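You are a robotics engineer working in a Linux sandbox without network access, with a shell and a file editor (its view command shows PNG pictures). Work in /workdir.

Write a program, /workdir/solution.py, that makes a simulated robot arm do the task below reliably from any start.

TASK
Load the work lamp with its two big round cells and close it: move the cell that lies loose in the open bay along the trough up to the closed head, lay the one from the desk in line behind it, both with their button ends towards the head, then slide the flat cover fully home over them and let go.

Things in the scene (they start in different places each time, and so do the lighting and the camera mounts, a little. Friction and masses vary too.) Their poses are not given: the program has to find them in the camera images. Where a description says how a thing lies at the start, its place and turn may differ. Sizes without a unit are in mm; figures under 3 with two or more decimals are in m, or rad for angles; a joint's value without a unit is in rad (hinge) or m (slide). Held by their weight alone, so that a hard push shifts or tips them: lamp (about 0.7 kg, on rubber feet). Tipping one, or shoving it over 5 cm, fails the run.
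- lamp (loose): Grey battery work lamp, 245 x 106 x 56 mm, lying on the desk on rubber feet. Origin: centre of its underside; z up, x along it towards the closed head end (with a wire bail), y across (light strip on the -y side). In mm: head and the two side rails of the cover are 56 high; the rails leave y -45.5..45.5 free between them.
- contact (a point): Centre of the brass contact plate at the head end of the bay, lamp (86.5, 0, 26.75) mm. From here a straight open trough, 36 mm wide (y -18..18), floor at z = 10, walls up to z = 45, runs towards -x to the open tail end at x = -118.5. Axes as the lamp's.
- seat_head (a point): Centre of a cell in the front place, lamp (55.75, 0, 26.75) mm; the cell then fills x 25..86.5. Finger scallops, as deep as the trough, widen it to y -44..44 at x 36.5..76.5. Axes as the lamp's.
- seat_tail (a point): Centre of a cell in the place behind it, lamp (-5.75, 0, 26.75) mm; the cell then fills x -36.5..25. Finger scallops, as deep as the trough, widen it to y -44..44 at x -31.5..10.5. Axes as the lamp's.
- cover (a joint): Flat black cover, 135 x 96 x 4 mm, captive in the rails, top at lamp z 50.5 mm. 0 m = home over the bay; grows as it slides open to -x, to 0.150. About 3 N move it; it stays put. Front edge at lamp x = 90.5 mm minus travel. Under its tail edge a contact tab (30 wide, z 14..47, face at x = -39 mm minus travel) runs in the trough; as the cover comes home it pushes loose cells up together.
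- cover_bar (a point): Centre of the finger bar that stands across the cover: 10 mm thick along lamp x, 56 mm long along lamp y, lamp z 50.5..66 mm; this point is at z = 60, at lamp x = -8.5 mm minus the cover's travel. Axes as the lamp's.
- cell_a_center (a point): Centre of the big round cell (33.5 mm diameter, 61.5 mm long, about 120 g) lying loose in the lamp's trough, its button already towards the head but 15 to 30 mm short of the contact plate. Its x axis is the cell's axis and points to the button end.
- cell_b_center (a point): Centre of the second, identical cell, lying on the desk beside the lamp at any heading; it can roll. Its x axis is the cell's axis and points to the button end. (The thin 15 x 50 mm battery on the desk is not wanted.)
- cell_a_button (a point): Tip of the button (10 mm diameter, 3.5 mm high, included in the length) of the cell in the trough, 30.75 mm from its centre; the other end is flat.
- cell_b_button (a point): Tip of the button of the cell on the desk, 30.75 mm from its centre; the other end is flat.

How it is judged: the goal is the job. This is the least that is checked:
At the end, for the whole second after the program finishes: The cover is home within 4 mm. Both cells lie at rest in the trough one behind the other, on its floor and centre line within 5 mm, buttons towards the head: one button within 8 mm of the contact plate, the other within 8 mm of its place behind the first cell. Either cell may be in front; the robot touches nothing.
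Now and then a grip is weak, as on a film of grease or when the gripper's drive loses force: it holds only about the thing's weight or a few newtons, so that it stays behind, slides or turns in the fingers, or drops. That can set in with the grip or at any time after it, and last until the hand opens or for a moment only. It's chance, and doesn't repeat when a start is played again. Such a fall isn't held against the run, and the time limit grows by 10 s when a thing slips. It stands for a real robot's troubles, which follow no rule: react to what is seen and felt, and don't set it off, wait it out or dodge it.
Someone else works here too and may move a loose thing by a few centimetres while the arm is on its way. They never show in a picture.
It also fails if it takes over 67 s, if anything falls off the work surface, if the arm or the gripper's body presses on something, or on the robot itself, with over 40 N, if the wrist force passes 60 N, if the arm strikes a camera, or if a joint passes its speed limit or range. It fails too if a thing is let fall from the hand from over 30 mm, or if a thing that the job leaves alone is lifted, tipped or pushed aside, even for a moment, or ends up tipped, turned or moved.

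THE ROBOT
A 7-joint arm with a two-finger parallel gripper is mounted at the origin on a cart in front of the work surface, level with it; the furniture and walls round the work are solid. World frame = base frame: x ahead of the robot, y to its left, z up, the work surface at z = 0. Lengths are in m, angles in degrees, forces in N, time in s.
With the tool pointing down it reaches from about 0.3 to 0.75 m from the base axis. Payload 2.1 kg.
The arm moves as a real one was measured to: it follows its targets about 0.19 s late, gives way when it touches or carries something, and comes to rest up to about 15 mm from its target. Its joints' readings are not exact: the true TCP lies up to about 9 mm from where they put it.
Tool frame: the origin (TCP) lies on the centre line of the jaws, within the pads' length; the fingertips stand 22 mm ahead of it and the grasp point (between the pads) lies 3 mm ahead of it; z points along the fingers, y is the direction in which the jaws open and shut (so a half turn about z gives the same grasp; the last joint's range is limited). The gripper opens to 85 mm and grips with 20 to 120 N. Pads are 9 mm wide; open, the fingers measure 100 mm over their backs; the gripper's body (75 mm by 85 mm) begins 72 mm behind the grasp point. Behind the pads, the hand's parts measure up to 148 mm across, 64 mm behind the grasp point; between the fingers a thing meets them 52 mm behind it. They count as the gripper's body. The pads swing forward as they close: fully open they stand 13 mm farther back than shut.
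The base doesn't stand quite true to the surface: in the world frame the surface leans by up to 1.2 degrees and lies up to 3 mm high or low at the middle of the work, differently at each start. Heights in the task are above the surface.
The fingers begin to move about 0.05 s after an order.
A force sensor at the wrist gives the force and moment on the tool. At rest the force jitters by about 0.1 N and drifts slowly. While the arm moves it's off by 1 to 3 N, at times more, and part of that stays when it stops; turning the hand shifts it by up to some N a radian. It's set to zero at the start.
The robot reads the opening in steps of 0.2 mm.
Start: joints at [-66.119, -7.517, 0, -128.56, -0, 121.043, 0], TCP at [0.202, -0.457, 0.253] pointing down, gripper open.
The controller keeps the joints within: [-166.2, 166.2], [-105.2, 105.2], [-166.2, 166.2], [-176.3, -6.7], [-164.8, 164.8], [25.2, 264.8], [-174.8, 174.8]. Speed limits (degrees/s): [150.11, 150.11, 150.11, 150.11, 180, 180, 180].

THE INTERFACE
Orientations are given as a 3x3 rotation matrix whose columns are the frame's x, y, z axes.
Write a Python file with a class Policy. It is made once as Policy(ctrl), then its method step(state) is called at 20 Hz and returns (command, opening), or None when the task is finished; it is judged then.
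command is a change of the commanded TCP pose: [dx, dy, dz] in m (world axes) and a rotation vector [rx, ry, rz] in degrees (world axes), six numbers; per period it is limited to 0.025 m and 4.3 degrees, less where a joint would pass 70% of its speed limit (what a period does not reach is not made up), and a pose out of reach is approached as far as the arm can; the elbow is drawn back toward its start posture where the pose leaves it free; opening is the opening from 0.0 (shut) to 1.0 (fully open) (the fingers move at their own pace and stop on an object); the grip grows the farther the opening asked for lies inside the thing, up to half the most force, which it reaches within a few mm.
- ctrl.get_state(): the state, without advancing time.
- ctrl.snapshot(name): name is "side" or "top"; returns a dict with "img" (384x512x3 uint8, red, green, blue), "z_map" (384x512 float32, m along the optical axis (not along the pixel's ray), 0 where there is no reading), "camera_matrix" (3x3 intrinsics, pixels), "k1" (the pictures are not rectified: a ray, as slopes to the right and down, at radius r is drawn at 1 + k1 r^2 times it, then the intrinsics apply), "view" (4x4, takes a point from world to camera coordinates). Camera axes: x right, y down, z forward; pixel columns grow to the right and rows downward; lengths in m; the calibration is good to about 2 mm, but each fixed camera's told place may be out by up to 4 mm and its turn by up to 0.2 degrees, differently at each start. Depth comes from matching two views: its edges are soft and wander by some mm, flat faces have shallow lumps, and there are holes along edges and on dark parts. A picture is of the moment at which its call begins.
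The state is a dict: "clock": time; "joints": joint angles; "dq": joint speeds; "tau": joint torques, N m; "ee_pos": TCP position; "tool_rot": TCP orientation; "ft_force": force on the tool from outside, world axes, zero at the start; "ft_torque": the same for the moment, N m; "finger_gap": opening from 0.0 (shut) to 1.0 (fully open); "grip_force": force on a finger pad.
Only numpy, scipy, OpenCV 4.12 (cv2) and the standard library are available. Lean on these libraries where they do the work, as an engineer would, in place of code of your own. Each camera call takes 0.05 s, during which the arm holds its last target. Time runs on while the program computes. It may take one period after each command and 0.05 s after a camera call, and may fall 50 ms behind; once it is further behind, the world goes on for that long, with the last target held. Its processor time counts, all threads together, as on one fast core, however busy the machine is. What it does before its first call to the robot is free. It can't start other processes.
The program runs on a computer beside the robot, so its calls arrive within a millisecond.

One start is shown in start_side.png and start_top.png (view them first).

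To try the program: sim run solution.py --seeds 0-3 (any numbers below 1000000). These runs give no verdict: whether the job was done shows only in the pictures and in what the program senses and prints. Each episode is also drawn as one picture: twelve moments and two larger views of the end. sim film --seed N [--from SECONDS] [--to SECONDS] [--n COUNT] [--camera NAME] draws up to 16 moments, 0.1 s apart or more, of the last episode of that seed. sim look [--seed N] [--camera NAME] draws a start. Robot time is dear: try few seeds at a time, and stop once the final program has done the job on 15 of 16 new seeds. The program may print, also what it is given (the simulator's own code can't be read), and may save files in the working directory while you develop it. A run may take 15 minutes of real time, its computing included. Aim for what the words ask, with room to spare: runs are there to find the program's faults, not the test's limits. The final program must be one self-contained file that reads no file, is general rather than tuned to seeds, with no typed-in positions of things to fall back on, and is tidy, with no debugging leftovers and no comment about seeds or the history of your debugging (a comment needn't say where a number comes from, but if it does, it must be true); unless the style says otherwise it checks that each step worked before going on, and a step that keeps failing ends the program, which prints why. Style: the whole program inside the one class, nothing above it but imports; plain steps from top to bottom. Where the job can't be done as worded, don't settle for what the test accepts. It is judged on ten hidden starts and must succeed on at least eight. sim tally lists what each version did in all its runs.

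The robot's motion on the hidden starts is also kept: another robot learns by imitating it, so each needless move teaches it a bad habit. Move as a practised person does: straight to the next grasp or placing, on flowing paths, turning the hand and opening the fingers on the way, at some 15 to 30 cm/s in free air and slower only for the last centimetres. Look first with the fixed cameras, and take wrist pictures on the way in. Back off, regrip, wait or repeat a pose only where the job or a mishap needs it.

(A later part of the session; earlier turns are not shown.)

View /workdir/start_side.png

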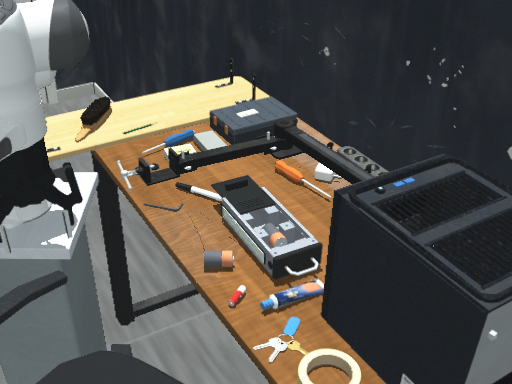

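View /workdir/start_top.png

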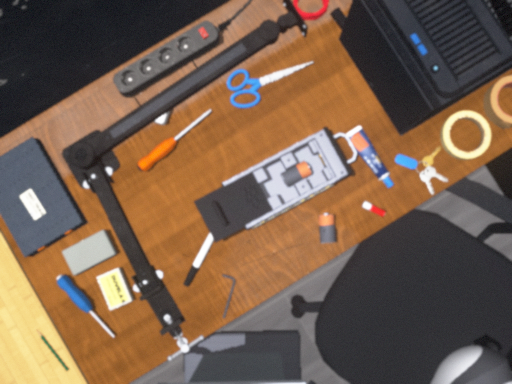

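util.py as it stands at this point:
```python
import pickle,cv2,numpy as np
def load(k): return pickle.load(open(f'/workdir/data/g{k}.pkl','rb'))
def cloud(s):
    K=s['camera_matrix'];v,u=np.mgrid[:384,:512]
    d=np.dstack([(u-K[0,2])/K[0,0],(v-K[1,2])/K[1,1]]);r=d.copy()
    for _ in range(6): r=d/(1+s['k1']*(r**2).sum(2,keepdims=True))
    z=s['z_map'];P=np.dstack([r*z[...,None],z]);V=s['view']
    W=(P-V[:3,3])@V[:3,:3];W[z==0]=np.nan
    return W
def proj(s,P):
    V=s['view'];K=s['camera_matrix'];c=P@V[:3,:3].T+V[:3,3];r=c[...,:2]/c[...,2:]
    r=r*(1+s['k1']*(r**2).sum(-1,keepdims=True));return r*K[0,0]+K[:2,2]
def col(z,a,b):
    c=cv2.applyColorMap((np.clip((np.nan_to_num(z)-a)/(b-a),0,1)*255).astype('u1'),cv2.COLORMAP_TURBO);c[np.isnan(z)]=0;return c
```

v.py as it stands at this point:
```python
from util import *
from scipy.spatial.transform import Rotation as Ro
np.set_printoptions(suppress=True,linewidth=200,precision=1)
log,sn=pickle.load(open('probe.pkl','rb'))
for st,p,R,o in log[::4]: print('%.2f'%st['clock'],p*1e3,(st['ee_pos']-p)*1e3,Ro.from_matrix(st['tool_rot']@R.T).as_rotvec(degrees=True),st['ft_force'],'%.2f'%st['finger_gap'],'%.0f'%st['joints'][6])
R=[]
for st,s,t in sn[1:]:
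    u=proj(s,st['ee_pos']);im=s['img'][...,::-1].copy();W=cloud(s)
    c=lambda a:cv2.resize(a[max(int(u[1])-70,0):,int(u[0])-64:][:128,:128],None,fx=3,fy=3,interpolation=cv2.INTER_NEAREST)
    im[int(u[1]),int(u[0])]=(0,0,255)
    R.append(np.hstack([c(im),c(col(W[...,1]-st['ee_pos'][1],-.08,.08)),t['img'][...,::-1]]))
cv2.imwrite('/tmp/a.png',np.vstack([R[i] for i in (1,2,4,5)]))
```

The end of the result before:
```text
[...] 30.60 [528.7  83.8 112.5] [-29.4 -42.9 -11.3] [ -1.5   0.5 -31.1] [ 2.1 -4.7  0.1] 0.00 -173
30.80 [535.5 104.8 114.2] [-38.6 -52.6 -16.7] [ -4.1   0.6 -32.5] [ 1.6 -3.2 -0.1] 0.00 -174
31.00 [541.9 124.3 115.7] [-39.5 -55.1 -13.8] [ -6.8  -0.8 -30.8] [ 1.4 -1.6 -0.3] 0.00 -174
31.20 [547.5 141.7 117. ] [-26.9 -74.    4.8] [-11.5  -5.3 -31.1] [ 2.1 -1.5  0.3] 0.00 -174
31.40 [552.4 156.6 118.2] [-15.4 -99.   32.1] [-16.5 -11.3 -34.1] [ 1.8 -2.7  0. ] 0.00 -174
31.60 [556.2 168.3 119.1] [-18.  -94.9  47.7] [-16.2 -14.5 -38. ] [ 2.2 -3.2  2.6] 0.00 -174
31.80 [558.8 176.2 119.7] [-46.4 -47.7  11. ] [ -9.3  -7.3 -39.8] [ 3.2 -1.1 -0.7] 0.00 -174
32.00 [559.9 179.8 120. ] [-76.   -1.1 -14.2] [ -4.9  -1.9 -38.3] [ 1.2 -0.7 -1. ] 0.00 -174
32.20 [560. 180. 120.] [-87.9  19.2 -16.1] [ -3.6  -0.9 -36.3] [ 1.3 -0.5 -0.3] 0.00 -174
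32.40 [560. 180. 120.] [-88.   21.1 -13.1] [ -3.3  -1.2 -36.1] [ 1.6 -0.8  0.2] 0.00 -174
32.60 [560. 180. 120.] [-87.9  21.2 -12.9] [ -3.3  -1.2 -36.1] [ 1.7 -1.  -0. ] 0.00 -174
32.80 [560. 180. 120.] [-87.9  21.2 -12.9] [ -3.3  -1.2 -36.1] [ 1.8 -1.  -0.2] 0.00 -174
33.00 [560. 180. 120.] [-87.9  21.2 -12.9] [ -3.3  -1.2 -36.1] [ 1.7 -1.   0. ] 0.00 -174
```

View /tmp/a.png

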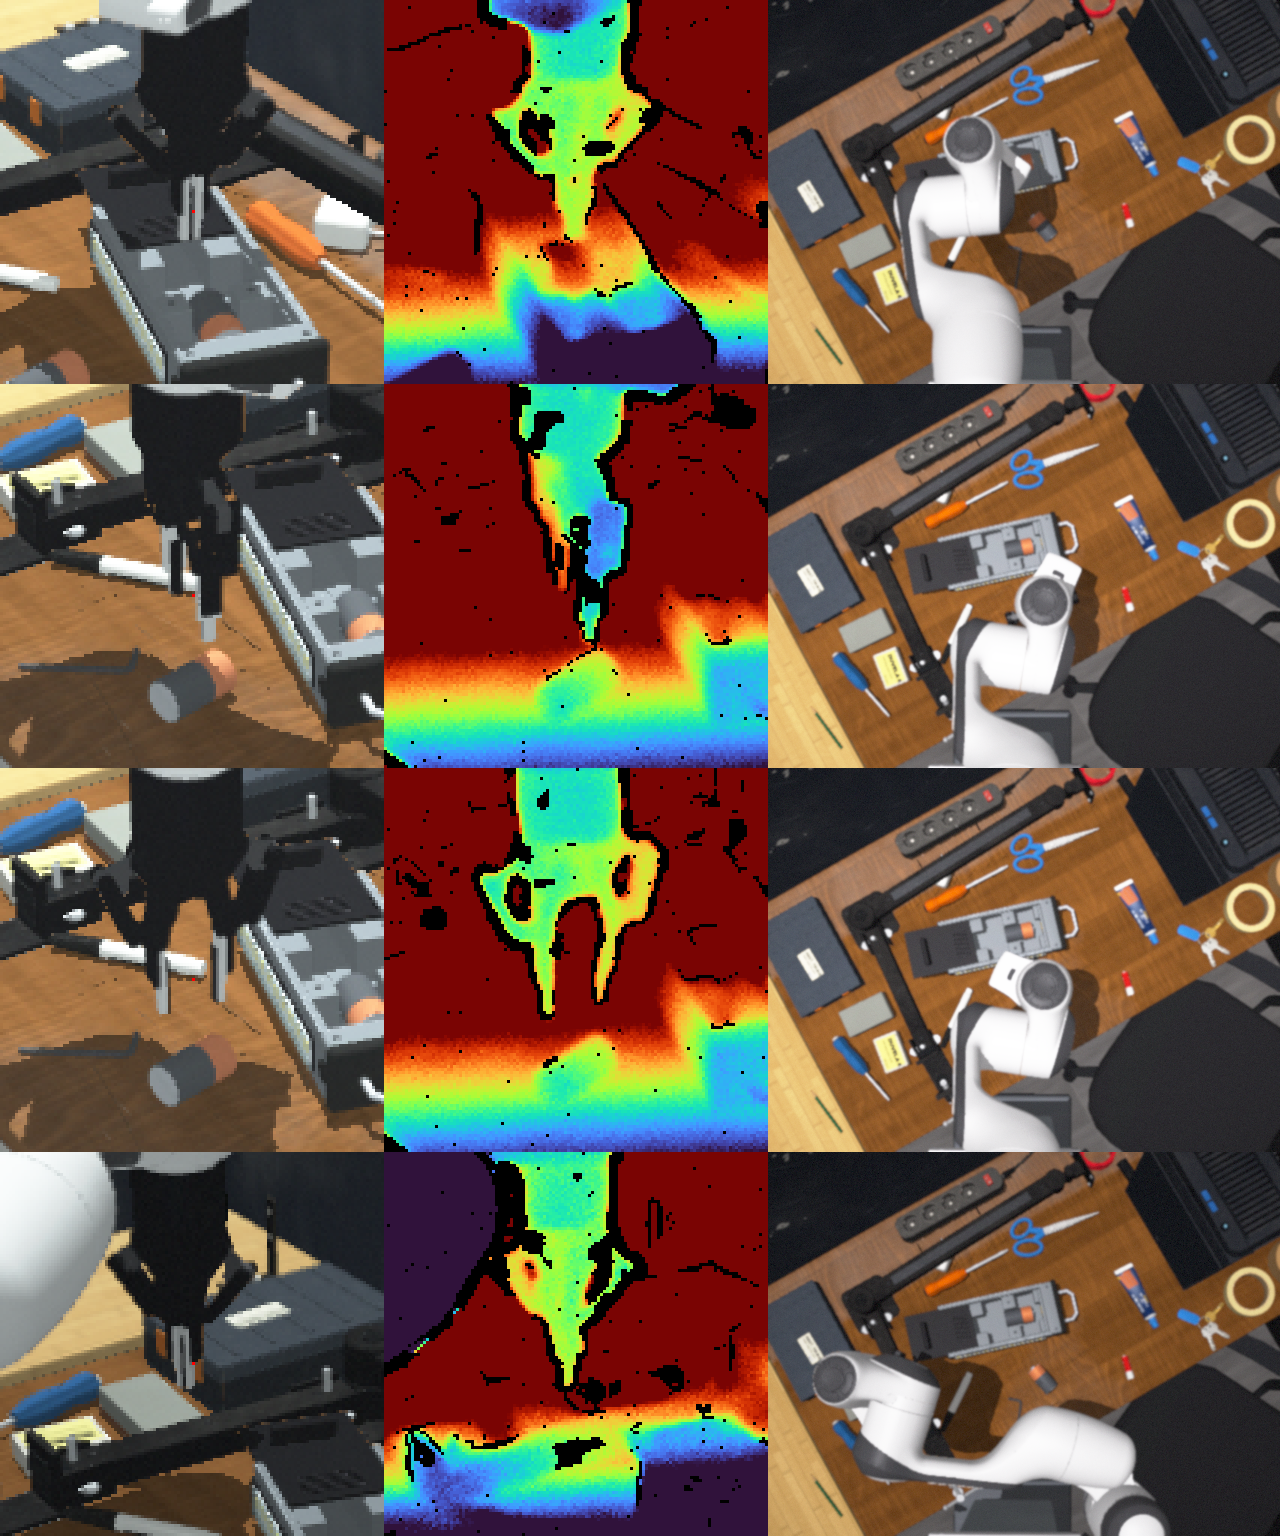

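```bash
cd /workdir; cat > v.py <<'E'
from util import *
log,sn=pickle.load(open('probe.pkl','rb'))
R=[]
for st,s,t in [sn[i] for i in (1,2,5,6)]:
    W=cloud(s).reshape(-1,3);C=s['img'].reshape(-1,3);L=(W-st['ee_pos'])@st['tool_rot']*1000
    m=(abs(L[:,0])<60)&(abs(L[:,1])<90)&(L[:,2]>-180)&(L[:,2]<35);L=L[m];C=C[m]
    row=[]
    for a in (1,0):
        # colour image warped on the tool plane, with points
        y,z=np.meshgrid(np.arange(-90,90,.5),np.arange(-180,40,.5));p=np.zeros(y.shape+(3,));p[...,1]=y;p[...,2]=z
        uv=proj(s,p/1000@st['tool_rot'].T+st['ee_pos']).astype('f4')
        im=cv2.remap(cv2.convertScaleAbs(s['img'][...,::-1],alpha=1.8),uv[...,0],uv[...,1],cv2.INTER_LINEAR)
        if a==1: cv2.line(im,(180,0),(180,440),(0,0,255));cv2.line(im,(0,404),(360,404),(0,0,255));row.append(im)
        im=np.full((440,360,3),255,'u1')
        for g in range(-180,100,20):
            cv2.line(im,(0,(g+180)*2),(360,(g+180)*2),(200,200,200) if g else (0,0,255));cv2.line(im,((g+90)*2,0),((g+90)*2,440),(200,200,200) if g else (0,0,255))
        for l in L: cv2.circle(im,(int((l[a]+90)*2),int((l[2]+180)*2)),1,(0,0,0) if abs(l[1])<15 else (200,120,0),-1)
        row.append(im)
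    R.append(np.hstack(row))
cv2.imwrite('/tmp/a.png',np.vstack(R))
E
python3 v.py
```

View /tmp/a.png

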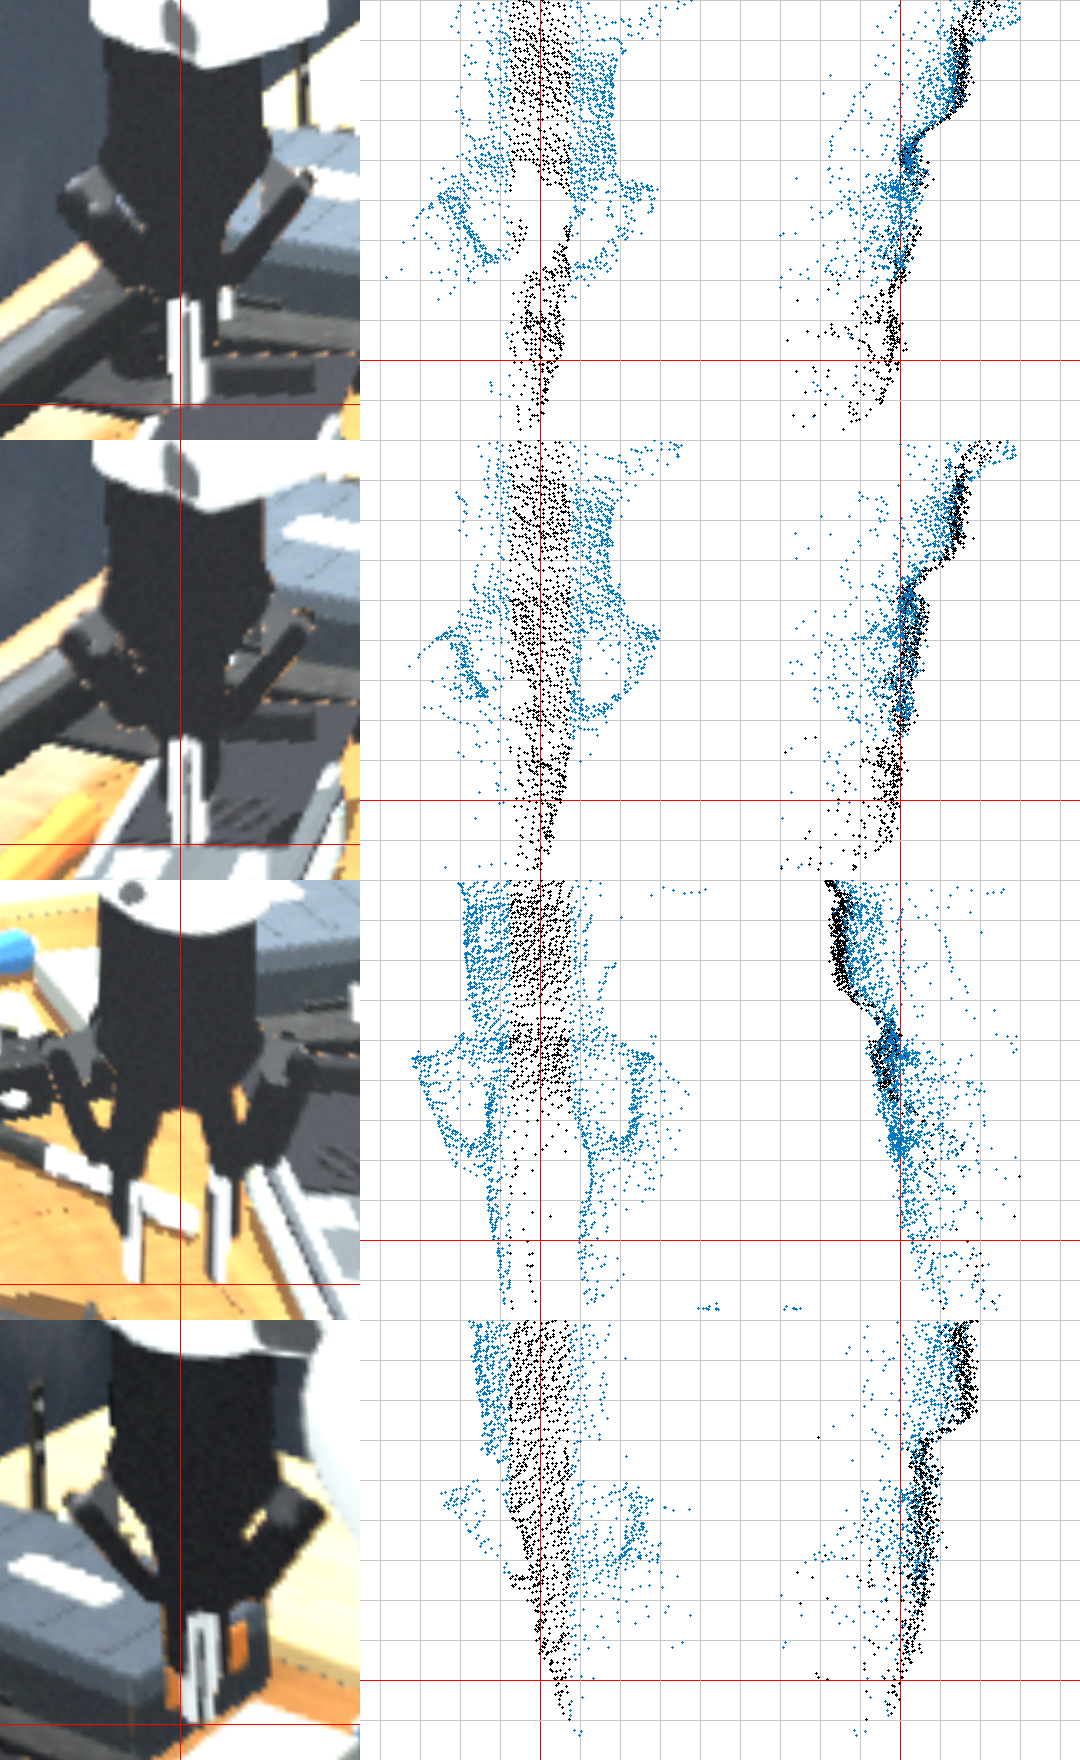

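```bash
cd /workdir; cat > eyes.py <<'E'
from types import SimpleNamespace

import cv2
import numpy as np
from scipy import ndimage
from scipy.optimize import least_squares
from scipy.spatial.transform import Rotation
from scipy.special import expit


class Policy:
    RADIUS, LENGTH = 16.75, 61.5
    BAND = 5.0                     # along a cell from its centre: where grey turns to copper
    SEAT_X, SEAT_Z = 55.75, 26.75  # centre of a cell in the front place

    def __init__(self, ctrl):
        cv2.setNumThreads(1)
        self.ctrl = ctrl
        self.rays = {}
        self.side_shift = np.zeros(3)
        self.desk_rot, self.desk_origin = np.eye(3), np.zeros(3)
        self.body_map, self.cover_map = self.lamp_maps()

    # ------------------------------------------------------------------ geometry

    @staticmethod
    def turn(yaw):
        c, s = np.cos(np.radians(yaw)), np.sin(np.radians(yaw))
        return np.array([[c, -s, 0], [s, c, 0], [0, 0, 1]])

    @staticmethod
    def wrap(angle):
        return (angle + 180) % 360 - 180

    def from_lamp(self, p):
        return np.asarray(p) @ self.turn(self.lamp[2]).T + [*self.lamp[:2], 0]

    def to_lamp(self, p, lamp=None):
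        x, y, yaw = self.lamp if lamp is None else lamp
        return (p - np.array([x, y, 0])) @ self.turn(yaw)

    @staticmethod
    def lamp_maps():
        """Heights of the lamp's body and of its cover when home, on a 1 mm grid, as soft as the depth pictures."""
        x, y = np.mgrid[-300:301, -100:101]
        y = abs(y)
        body = np.where((x > 90.5) | (y > 45.5), 56.0, 45.0) * ((abs(x) < 122.5) & (y < 53.5))
        body[(x > -118.5) & (x < 86.5) & (y < 18.5)] = 10
        body[((abs(x - 56.5) < 20) | (abs(x + 10.5) < 21.5)) & (y < 44.5)] = 10
        cover = 50.5 * ((abs(x - 23) < 67.5) & (y < 48.5))
        cover[(abs(x + 8.5) < 5) & (y < 28.5)] = 66
        return ndimage.gaussian_filter(body, 2), ndimage.gaussian_filter(cover, 2)

    def lamp_height(self, p, travel):
        """Height of the empty lamp under points given in its frame."""
        x, y = p[..., 0] + 300, p[..., 1] + 100
        return np.maximum(ndimage.map_coordinates(self.body_map, [x, y], order=1),
                          ndimage.map_coordinates(self.cover_map, [x + travel, y], order=1))

    # ------------------------------------------------------------------ cameras

    def look(self, name):
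        """Take a picture; its points are in the desk frame, NaN where there is no reading."""
        shot = self.ctrl.snapshot(name)
        matrix, lens = np.array(shot["camera_matrix"], float), np.array([shot["k1"], 0, 0, 0])
        depth = np.where(shot["z_map"] > 0, shot["z_map"] * 1000, np.nan)
        if name not in self.rays:
            pixels = np.indices(depth.shape, float)[::-1].reshape(2, -1).T
            slopes = cv2.undistortPoints(pixels[:, None].copy(), matrix, lens).reshape(*depth.shape, 2)
            self.rays[name] = np.dstack([slopes, np.ones(depth.shape)])
        rot, shift = shot["view"][:3, :3], shot["view"][:3, 3] * 1000
        eye = (-shift @ rot - self.desk_origin) @ self.desk_rot + (self.side_shift if name == "side" else 0)
        rot = rot @ self.desk_rot
        points = (self.rays[name] * depth[..., None]).reshape(-1, 3) @ rot + eye
        return SimpleNamespace(img=shot["img"].astype(np.float32), points=points.reshape(*depth.shape, 3),
                               eye=eye, rot=rot, matrix=matrix, k1=shot["k1"])

    @staticmethod
    def sample(view, picture, p):
        """Values of a picture where the points p (rows x columns x 3) are drawn."""
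        cam = (p - view.eye) @ view.rot.T
        slope = cam[..., :2] / cam[..., 2:]
        slope *= 1 + view.k1 * (slope ** 2).sum(-1, keepdims=True)
        pixels = slope * np.diag(view.matrix)[:2] + view.matrix[:2, 2]
        return cv2.remap(picture, pixels.astype(np.float32), None, cv2.INTER_LINEAR)

    def match(self, view, place, u, v, pattern, reach):
        """Find a light and dark pattern (NaN: anything), drawn on the grid u, v of the plane that place() maps
        to the desk frame. Returns its shift along u and v, and the correlation."""
        step = u[1] - u[0]
        n = round(reach / step)
        grid = np.meshgrid(*(a[0] + step * np.arange(-n, len(a) + n) for a in (u, v)), indexing="ij")
        flat = self.sample(view, np.sqrt(view.img.min(2)), place(*grid))
        score = cv2.matchTemplate(flat, np.nan_to_num(pattern).astype(np.float32), cv2.TM_CCOEFF_NORMED,
                                  mask=np.isfinite(pattern).astype(np.float32))
        score = np.nan_to_num(score, posinf=0, neginf=0)
        return (np.array(np.unravel_index(score.argmax(), score.shape)) - n) * step, score.max()

    def level_desk(self, view):
        """Lay the desk frame on the work surface, and bring the view into it."""
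        p = view.points[::4, ::4].reshape(-1, 3)
        p = p[(abs(p[:, 2]) < 25) & (np.hypot(p[:, 0], p[:, 1]) < 800) & (abs(p[:, 1]) < 300)]
        a, b, c = least_squares(lambda k: p[:, :2] @ k[:2] + k[2] - p[:, 2], np.zeros(3), loss="cauchy", f_scale=3).x
        self.desk_rot = Rotation.from_rotvec([b, -a, 0]).as_matrix()
        self.desk_origin = np.array([0, 0, c])
        view.points = (view.points - self.desk_origin) @ self.desk_rot
        view.eye = (view.eye - self.desk_origin) @ self.desk_rot
        view.rot = view.rot @ self.desk_rot

    @staticmethod
    def low_points(view):
        """The points of a top view that are well clear of the arm and other tall things."""
        tall = cv2.dilate((view.points[..., 2] > 100).astype(np.uint8), np.ones((11, 11), np.uint8))
        return view.points[(tall == 0) & (view.points[..., 2] > -15)]

    def find_lamp(self, view, centre, reach, yaws, travel):
        """Search for the lamp in a top view, then fit it closely.
        Returns (x, y, yaw), the cover's travel, the share of the lamp that was seen and the mean misfit."""
        p = self.low_points(view)
        p = p[(abs(p[:, :2] - centre) < reach + 220).all(1)]
        cell, corner = 5.0, np.asarray(centre) - reach - 230
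        size = int(2 * (reach + 230) / cell) + 1
        heights = np.full(size * size, np.nan, np.float32)
        heights[((p[:, :2] - corner) // cell).astype(int) @ [size, 1]] = p[:, 2]
        probes = np.mgrid[-200:141:15, -67.5:68:15, :1].reshape(3, -1).T
        expected = self.lamp_height(probes, travel).astype(np.float32)
        places = (np.mgrid[-reach:reach:8, -reach:reach:8].reshape(2, -1).T + centre - corner) // cell
        best = (np.inf, None)
        for yaw in yaws:
            offsets = np.round((probes @ self.turn(yaw).T)[:, :2] / cell)
            misfit = np.minimum(abs(heights[(places @ [size, 1]).astype(int)[:, None]
                                            + (offsets @ [size, 1]).astype(int)] - expected), 35)
            cost = np.nan_to_num(misfit, nan=10).mean(1)
            if cost.min() < best[0]:
                best = cost.min(), [*(corner + (places[cost.argmin()] + 0.5) * cell), yaw, travel]
        guess = np.array(best[1])
        x, y, _ = self.to_lamp(p, guess[:3]).T
        tail = min(-122.5, -44.5 - travel) - 20
        p = p[(x > tail) & (x < 132) & (abs(y) < 68) & ~((abs(y) < 22) & (abs(x - 20) < 65) & (travel > 100))]
        if len(p) < 100:
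            return guess[:3], travel, 0.0, np.inf

        def misfit(q):
            local = self.to_lamp(p, q[:3])
            return np.append(self.lamp_height(local, q[3]) - p[:, 2], q[3] - travel)

        fit = least_squares(misfit, guess, loss="soft_l1", f_scale=5, ftol=1e-4, max_nfev=12)
        pixel = (view.eye[2] / view.matrix[0, 0]) ** 2
        return fit.x[:3], fit.x[3], len(p) * pixel / ((132 - tail) * 136), abs(fit.fun).mean()

    def align_side(self, view):
        """Shift the side camera so that it sees the desk and the lamp where the top camera does."""
        p = view.points[::2, ::2].reshape(-1, 3)
        x, y, z = self.to_lamp(p).T
        rise = -np.median(z[(abs(x) < 150) & (abs(y) > 70) & (abs(y) < 170) & (abs(z) < 14)])
        view.eye[2] += rise
        u, v = np.arange(-200, 130.0), np.arange(-62, 63.0)
        x, y = np.meshgrid(u, v, indexing="ij")
        eye = self.to_lamp(view.eye)
        lean = eye[:2] / eye[2]
        pattern = np.full(x.shape, 0.45)
        pattern[(abs(x - 11 * lean[0] + 20) < 102) & (abs(y) < 45.5)] = np.nan
        pattern[(abs(x - 11 * lean[0] + 77) < 45.5) & (abs(y - 11 * lean[1]) > 18) & (abs(y) < 45.5)] = 1
        pattern[(abs(x - 5.5 * lean[0] - 23 + self.travel) < 67.5) & (abs(y - 5.5 * lean[1]) < 48)] = 0
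        pattern[(x > 116) & (abs(y) < 53.5)] = 0
        pattern[(x > -122.5) & (x <= 116) & (abs(y) < 53.5) & ((abs(y) > 45.5) | (x > 90.5))] = 1
        shift, score = self.match(view, lambda a, b: self.from_lamp(np.dstack([a, b, np.full(a.shape, 56)])),
                                  u, v, pattern, 22)
        self.side_shift += self.turn(self.lamp[2]) @ [*-shift, rise]
        return score

    def find_fingers(self, view, tcp, tool):
        """Where the side camera sees the shut hand, less where the joints put it; None if it can't be made out."""
        u, v = np.arange(-16, 16.1, 0.5), np.arange(-46, 20.1, 0.5)
        y, z = np.meshgrid(u, v, indexing="ij")
        pattern = np.where((z > -3) & (abs(y) > 8), np.nan, 0)
        pattern[(z > -32) & (abs(y) < 8) & (abs(y) > 1.5)] = 1
        ray = (tcp - view.eye) / np.linalg.norm(tcp - view.eye)
        facing = -np.sign(ray @ tool[:, 0])
        shift, score = self.match(view, lambda a, b: tcp + np.dstack([np.full(a.shape, 4.5 * facing), a, b]) @ tool.T,
                                  u, v, pattern, 20)
        offset = tool[:, 1:] @ shift
        local = (view.points.reshape(-1, 3) - tcp - offset) @ tool
        across = np.cross(ray @ tool, [0, 0, 1])[:2]
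        across /= np.linalg.norm(across)
        side = local[:, :2] @ across
        ahead = local[:, :2] @ [across[1], -across[0]]
        on_body = (abs(side) < 18) & (abs(ahead) < 70) & (abs(local[:, 2] + 142) < 12)
        if score < 0.6 or on_body.sum() < 30:
            return None
        gap = np.median(abs(ahead[on_body]) - np.sqrt(37.5 ** 2 - side[on_body] ** 2))
        return offset - ray * gap / np.hypot(*ray[:2]), score, shift, gap

    def find_cell(self, view, clear_of):
        """The big cell that is not in the lamp's front place, as (centre, yaw, pitch); None if none is seen."""
        p = view.points
        near = (np.linalg.norm(p[..., :2] - self.lamp[:2], axis=2) < 400) & (p[..., 2] > 17) & (p[..., 2] < 125)
        local = self.to_lamp(p[near])
        near[near] = clear_of(local)
        near = cv2.morphologyEx(near.astype(np.uint8), cv2.MORPH_CLOSE, np.ones((2, 2), np.uint8)) & np.isfinite(p[..., 2])
        count, labels, stats, _ = cv2.connectedComponentsWithStats(cv2.morphologyEx(near, cv2.MORPH_OPEN, np.ones((5, 5), np.uint8)))
        warmth = (view.img[..., 0] - view.img[..., 2]) / (view.img.sum(2) + 20)
        out=[]
        for i in np.flatnonzero((stats[:, 4] > 120) & (stats[:, 4] < 900)):
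            q, copper = p[labels == i], np.clip((warmth[labels == i] - 0.05) / 0.15, 0, 1)
            if not 0.1 < copper.mean() < 0.7:
                continue
            way = np.average(q, 0, copper) - np.average(q, 0, 1 - copper)

            def misfit(k):
                axis = self.turn(k[3]) @ [np.cos(np.radians(k[4])), 0, np.sin(np.radians(k[4]))]
                along = (q - k[:3]) @ axis
                radial = np.linalg.norm(q - k[:3] - np.outer(along, axis), axis=1) - self.RADIUS
                surface = np.maximum(radial, abs(along + 1.75) - 29)
                colour = (expit((along - self.BAND) / 1.5) - copper) * expit((24 - along) / 2)
                return np.r_[surface, 8 * colour]

            fit = least_squares(lambda k: misfit([k[0],k[1],self.RADIUS,k[2],0]), [*q.mean(0)[:2], np.degrees(np.arctan2(way[1], way[0]))], loss="soft_l1", f_scale=3, ftol=1e-3)
            along=(q[:,:2]-fit.x[:2])@self.turn(fit.x[2])[:2,0]
            out.append((np.sqrt(2*fit.cost/len(q)),fit.x,len(q),copper.mean(),np.percentile(along,[2,98])))
        return sorted(out,key=lambda o:o[0])
E
cat > t.py <<'E'
from util import *
from eyes import Policy
import time
np.set_printoptions(suppress=True,linewidth=200,precision=1)
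class C:
    def snapshot(s,n): return s.d[n+s.sfx]
R=[]
for k in range(12):
    c=C();c.d=load(k);c.sfx='';P=Policy(c);t0=time.time()
    v=P.look('top');P.level_desk(v);t1=time.time()
    P.lamp,P.travel,seen,mis=P.find_lamp(v,[520,0],240,np.arange(-180,180,8),144);t2=time.time()
    c.sfx='2';v2=P.look('top');t3=time.time();r=P.find_lamp(v2,P.lamp[:2]+[30,-35],60,P.lamp[2]+7+np.arange(-18,19,6),P.travel);t4=time.time()
    s=P.look('side');sc=P.align_side(s);t5=time.time();s=P.look('side')
    print(k,P.lamp,'%.1f %.2f %.1f'%(P.travel,seen,mis),r[0]-P.lamp,'%.1f'%(r[1]-P.travel),P.side_shift,'%.2f'%sc,np.diff([t0,t1,t2,t3,t4,t5])*1000)
    f=lambda l:(abs(l[:,1])>62)|(l[:,0]>135)|(l[:,0]<-205)
    t0=time.time();a=P.find_cell(v,f);t1=time.time();b=P.find_cell(s,f);a2=P.find_cell(v2,f)
    print('    ',[(round(o[0],1),o[2],round(o[3],2),o[4]) for o in a[:2]],a[0][1],'t2',a2[0][1]-a[0][1],'side',[(round(o[0],1),o[2],np.r_[(o[1]-a[0][1])[:2]@P.turn(a[0][1][2])[:2,:2],P.wrap((o[1]-a[0][1])[2])]) for o in b[:2]],round(t1-t0,3))
    x,y=np.meshgrid(np.arange(-210,150,.5),np.arange(70,-70,-.5));o=P.sample(s,s.img,P.from_lamp(np.dstack([x,y,x*0+56])))[...,::-1].astype('u1').copy()
    for x0,x1,hy in((-122.5,122.5,53),(-122.5,90.5,45.5)): cv2.rectangle(o,(int((x0+210)*2),int((70-hy)*2)),(int((x1+210)*2),int((70+hy)*2)),(0,0,255),1)
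    row=[o]
    for vv in (v,v2):
        x,y=np.meshgrid(np.arange(-46.66,46.5,1/3),np.arange(-46.66,46.5,1/3));cc=a[0][1];o=P.sample(vv,vv.img,np.dstack([x,y,x*0+22])@P.turn(cc[2]).T+[cc[0],cc[1],0])[...,::-1].astype('u1').copy()
        cv2.rectangle(o,(140-92,140-50),(140+82,190),(0,255,0),1);cv2.line(o,(155,70),(155,210),(255,0,0))
    row.append(o);R.append(np.hstack(row))
cv2.imwrite('/tmp/a.png',np.hstack([np.vstack(R[:6]),np.vstack(R[6:])]))
log,sn=pickle.load(open('probe.pkl','rb'))
c=C();c.sfx='';c.d={'side':sn[0][1],'top':sn[0][2]};P=Policy(c);v=P.look('top');P.level_desk(v);P.lamp,P.travel,seen,mis=P.find_lamp(v,[520,0],240,np.arange(-180,180,8),144);P.align_side(P.look('side'))
for st,s,t in sn[1:]:
    c.d={'side':s,'top':t};t0=time.time();print(P.find_fingers(P.look('side'),(st['ee_pos']*1000-P.desk_origin)@P.desk_rot,P.desk_rot.T@st['tool_rot']),round(time.time()-t0,3));r=P.find_lamp(P.look('top'),P.lamp[:2]+[30,-35],60,P.lamp[2]+7+np.arange(-18,19,6),P.travel);print(r[0]-P.lamp,r[1:])
E
OMP_NUM_THREADS=1 OPENBLAS_NUM_THREADS=1 python3 t.py 2>&1 | sed 's/np.float[0-9]*//g;s/array//g'
```

View /tmp/a.png

```text
0 [599.1   9.6 -77.1] 150.1 0.86 5.7 [ 0.1 -0.4 -0.3] 1.0 [ 4.3 -1.1 -3. ] 0.80 [ 34.2 208.4   4.5  34.4  42.1]
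     [((2.5), 350, (0.35), ([-30.5,  26.9])), ((5.0), 721, (0.31), ([-33.7,  31.9]))] [479.2 -75.   44.2] t2 [ 0.6 -0.4 -1.7] side [((2.0), 227, ([1.7, 1.6, 1.3]))] 0.019
1 [600.6 -40.1 -53.4] 140.2 0.86 5.1 [1.  0.4 0.1] 1.2 [-5.1 13.6 -5.6] 0.87 [ 23.8 179.7   2.8  29.   36.7]
     [((2.8), 390, (0.43), ([-24.3,  28.3])), ((5.2), 775, (0.41), ([-34.1,  33.7]))] [ 461.2  -81.1 -110.6] t2 [-1.1 -0.1 -3. ] side [((2.6), 213, ([-4.2, -4.1,  0.8]))] 0.024
2 [ 619.3 -128.5  -63.3] 141.0 0.85 5.1 [-0.2  0.9 -0.2] -0.6 [ 0.9  0.4 -0.7] 0.79 [ 23.7 165.7   2.6  28.4  33.4]
     [((2.5), 391, (0.44), ([-26. ,  28.7])), ((5.5), 344, (0.29), ([-45. ,  41.9]))] [ 465.9 -158.4  -89.2] t2 [1.6 0.2 1.5] side [((2.5), 277, ([-0.8,  2.5,  7. ])), ((5.4), 492, ([338.9, 186.8, 112.2]))] 0.017
3 [606.4 -84.  -76.1] 146.3 0.87 5.0 [-0.6  0.5 -0.1] -0.2 [-0.5  1.9  0.1] 0.85 [ 19.7 163.7   2.6  30.1  34.5]
     [((2.5), 414, (0.38), ([-27. ,  27.6])), ((4.8), 205, (0.12), ([-9.5,  6.8]))] [ 479.2 -125.6 -101.2] t2 [ 0.5 -0.1 -1.4] side [((2.5), 280, ([-1.5, -2. ,  3.7])), ((5.1), 210, ([309.1, 239. ,  21.6]))] 0.025
4 [624.3 -21.9 -70.6] 140.0 0.84 5.4 [-0.  -0.3 -0.1] -0.3 [ 2.2  2.9 -3.1] 0.78 [ 22.7 164.1   2.6  28.1  34.4]
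     [((2.6), 361, (0.39), ([-27.3,  29.8])), ((5.0), 696, (0.15), ([-36.5,  32.8]))] [ 515.5 -128.8  -93.5] t2 [-0.6 -0.2 -0.2] side [((2.9), 303, ([-3.4, -1.7,  4.7]))] 0.026
5 [ 621.8 -109.8  -75.3] 146.9 0.84 5.4 [-0.2  0.5  0.1] -0.6 [ 3.5 -5.3  2.2] 0.78 [ 20.2 165.1   2.7  28.2  35.4]
     [((2.3), 366, (0.43), ([-25.6,  28.7])), ((3.5), 137, (0.14), ([-28.9,   3.8]))] [ 489.9 -167.3  -99.5] t2 [-0.  -0.2  1.1] side [((2.2), 297, ([ 1.6, -3. ,  6.4])), ((4.8), 502, ([292.8, 222.9, -56.5]))] 0.017
6 [609.6   2.4 -68.6] 153.5 0.85 5.2 [-0.1 -0.5  0.5] 0.2 [-1.9 -6.1 -1.2] 0.82 [ 22.  163.1   3.4  32.9  35.8]
     [((2.4), 345, (0.35), ([-29.3,  25.7])), ((4.9), 682, (0.19), ([-36.1,  32.3]))] [448.7 -16.8 128.2] t2 [ 0.4  0.1 -1.8] side [((2.2), 253, ([ 0.6, -0. , -3.8]))] 0.017
7 [624.7 -45.7 -71.6] 139.2 0.85 5.2 [0.1 0.3 0.2] 0.4 [ 4.7 -1.6  1.1] 0.82 [ 21.9 183.9   2.9  31.1  37.4]
     [((3.0), 385, (0.44), ([-24.6,  31.3])), ((5.4), 554, (0.31), ([-34.6,  31.9]))] [ 479.   -35.8 -144.4] t2 [ 0.4 -0.2  2.2] side [((2.7), 334, ([ 0.1,  3.4, -3. ]))] 0.025
8 [586.6 -34.1 -58. ] 150.2 0.85 5.1 [0.2 0.8 0.3] 0.2 [-1.3  3.9  4. ] 0.83 [ 23.8 170.7   2.8  34.2  36.9]
     [((2.5), 395, (0.48), ([-24.7,  31.5])), ((5.1), 675, (0.21), ([-33.6,  30.3]))] [ 459.  -117.8 -158.5] t2 [0.4 0.2 0.8] side [((2.5), 342, ([-0.6, -1.5, -2.6])), ((6.9), 270, ([  89.4, -270.5,   60.3]))] 0.027
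9 [615.  -16.5 -57.7] 149.1 0.84 6.0 [ 0.4 -0.2 -0.3] 0.3 [10.  -0.8  1.2] 0.83 [ 22.  181.6   2.7  32.2  36.1]
     [((2.7), 365, (0.34), ([-31.7,  23. ])), ((5.3), 631, (0.26), ([-31.3,  30.1]))] [492.5 -89.7 137. ] t2 [-0.4 -1.  -1.2] side [((2.5), 250, ([ 3.4, -1.6,  2.2])), ((7.5), 172, ([290. ,   2.6, 133.7]))] 0.026
10 [ 558.9 -121.2  -73.7] 144.4 0.86 4.7 [-0.2 -0.7 -0.2] 1.0 [ 2.3  2.8 -7.2] 0.80 [ 21.7 175.    2.8  31.6  35.5]
     [((2.9), 400, (0.45), ([-27. ,  28.9])), ((7.4), 505, (0.12), ([-40.2,  41.9]))] [ 444.9 -215.7  -47.5] t2 [1.5 1.3 3.3] side [((2.2), 370, ([-1.8,  1.3, -1.9])), ((5.0), 531, ([343.1, -25.2,  70.9]))] 0.016
11 [ 592.1 -118.3  -77.2] 140.5 0.85 5.5 [ 0.1 -0.3 -0. ] 0.5 [-5.4 -3.3 -1.2] 0.85 [ 20.5 172.2   2.7  32.7  35.6]
     [((2.9), 394, (0.4), ([-28.9,  26.9])), ((4.4), 203, (0.18), ([-36.8,  30.8]))] [ 452.  -170.4  -22.6] t2 [-0.2 -1.2 -5.5] side [((2.5), 336, ([-1.7,  1.5,  1. ])), ((5.2), 600, ([ 309.3, -218.4,   42.1]))] 0.031
(([ 1.8,  4.1, -5.5]), (0.84280103), ([-1.5,  3.5]), (-3.7933393198223584)) 0.018
[ 1.  -1.2 -0.1] ((157.90434292002737), (0.2738616980605774), (5.936550303880501))
(([ 1.4,  6.2, -7. ]), (0.81591576), ([-1. ,  3.5]), (-6.155539977525464)) 0.018
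[ 0.8 -2.5  0.1] ((158.5020773277468), (0.2761211276767527), (5.933402225790127))
None 0.018
[ 0.3  0.5 -0. ] ((150.19467483517678), (0.7768672163615967), (5.366667646080106))
None 0.019
[ 0.2  0.6 -0.2] ((150.8082269941955), (0.773101500334638), (5.691195241980333))
None 0.018
[ 0.7  0.8 -0.1] ((149.82173183411865), (0.7827040762033828), (5.38493235103472))
(([-2.8,  5.1, -1.5]), (0.8123976), ([ 3. , -0.5]), (-3.9322716019629382)) 0.018
[-0.2  0.4  0.2] ((149.63330257404377), (0.8061456584712012), (5.537941522301032))
```

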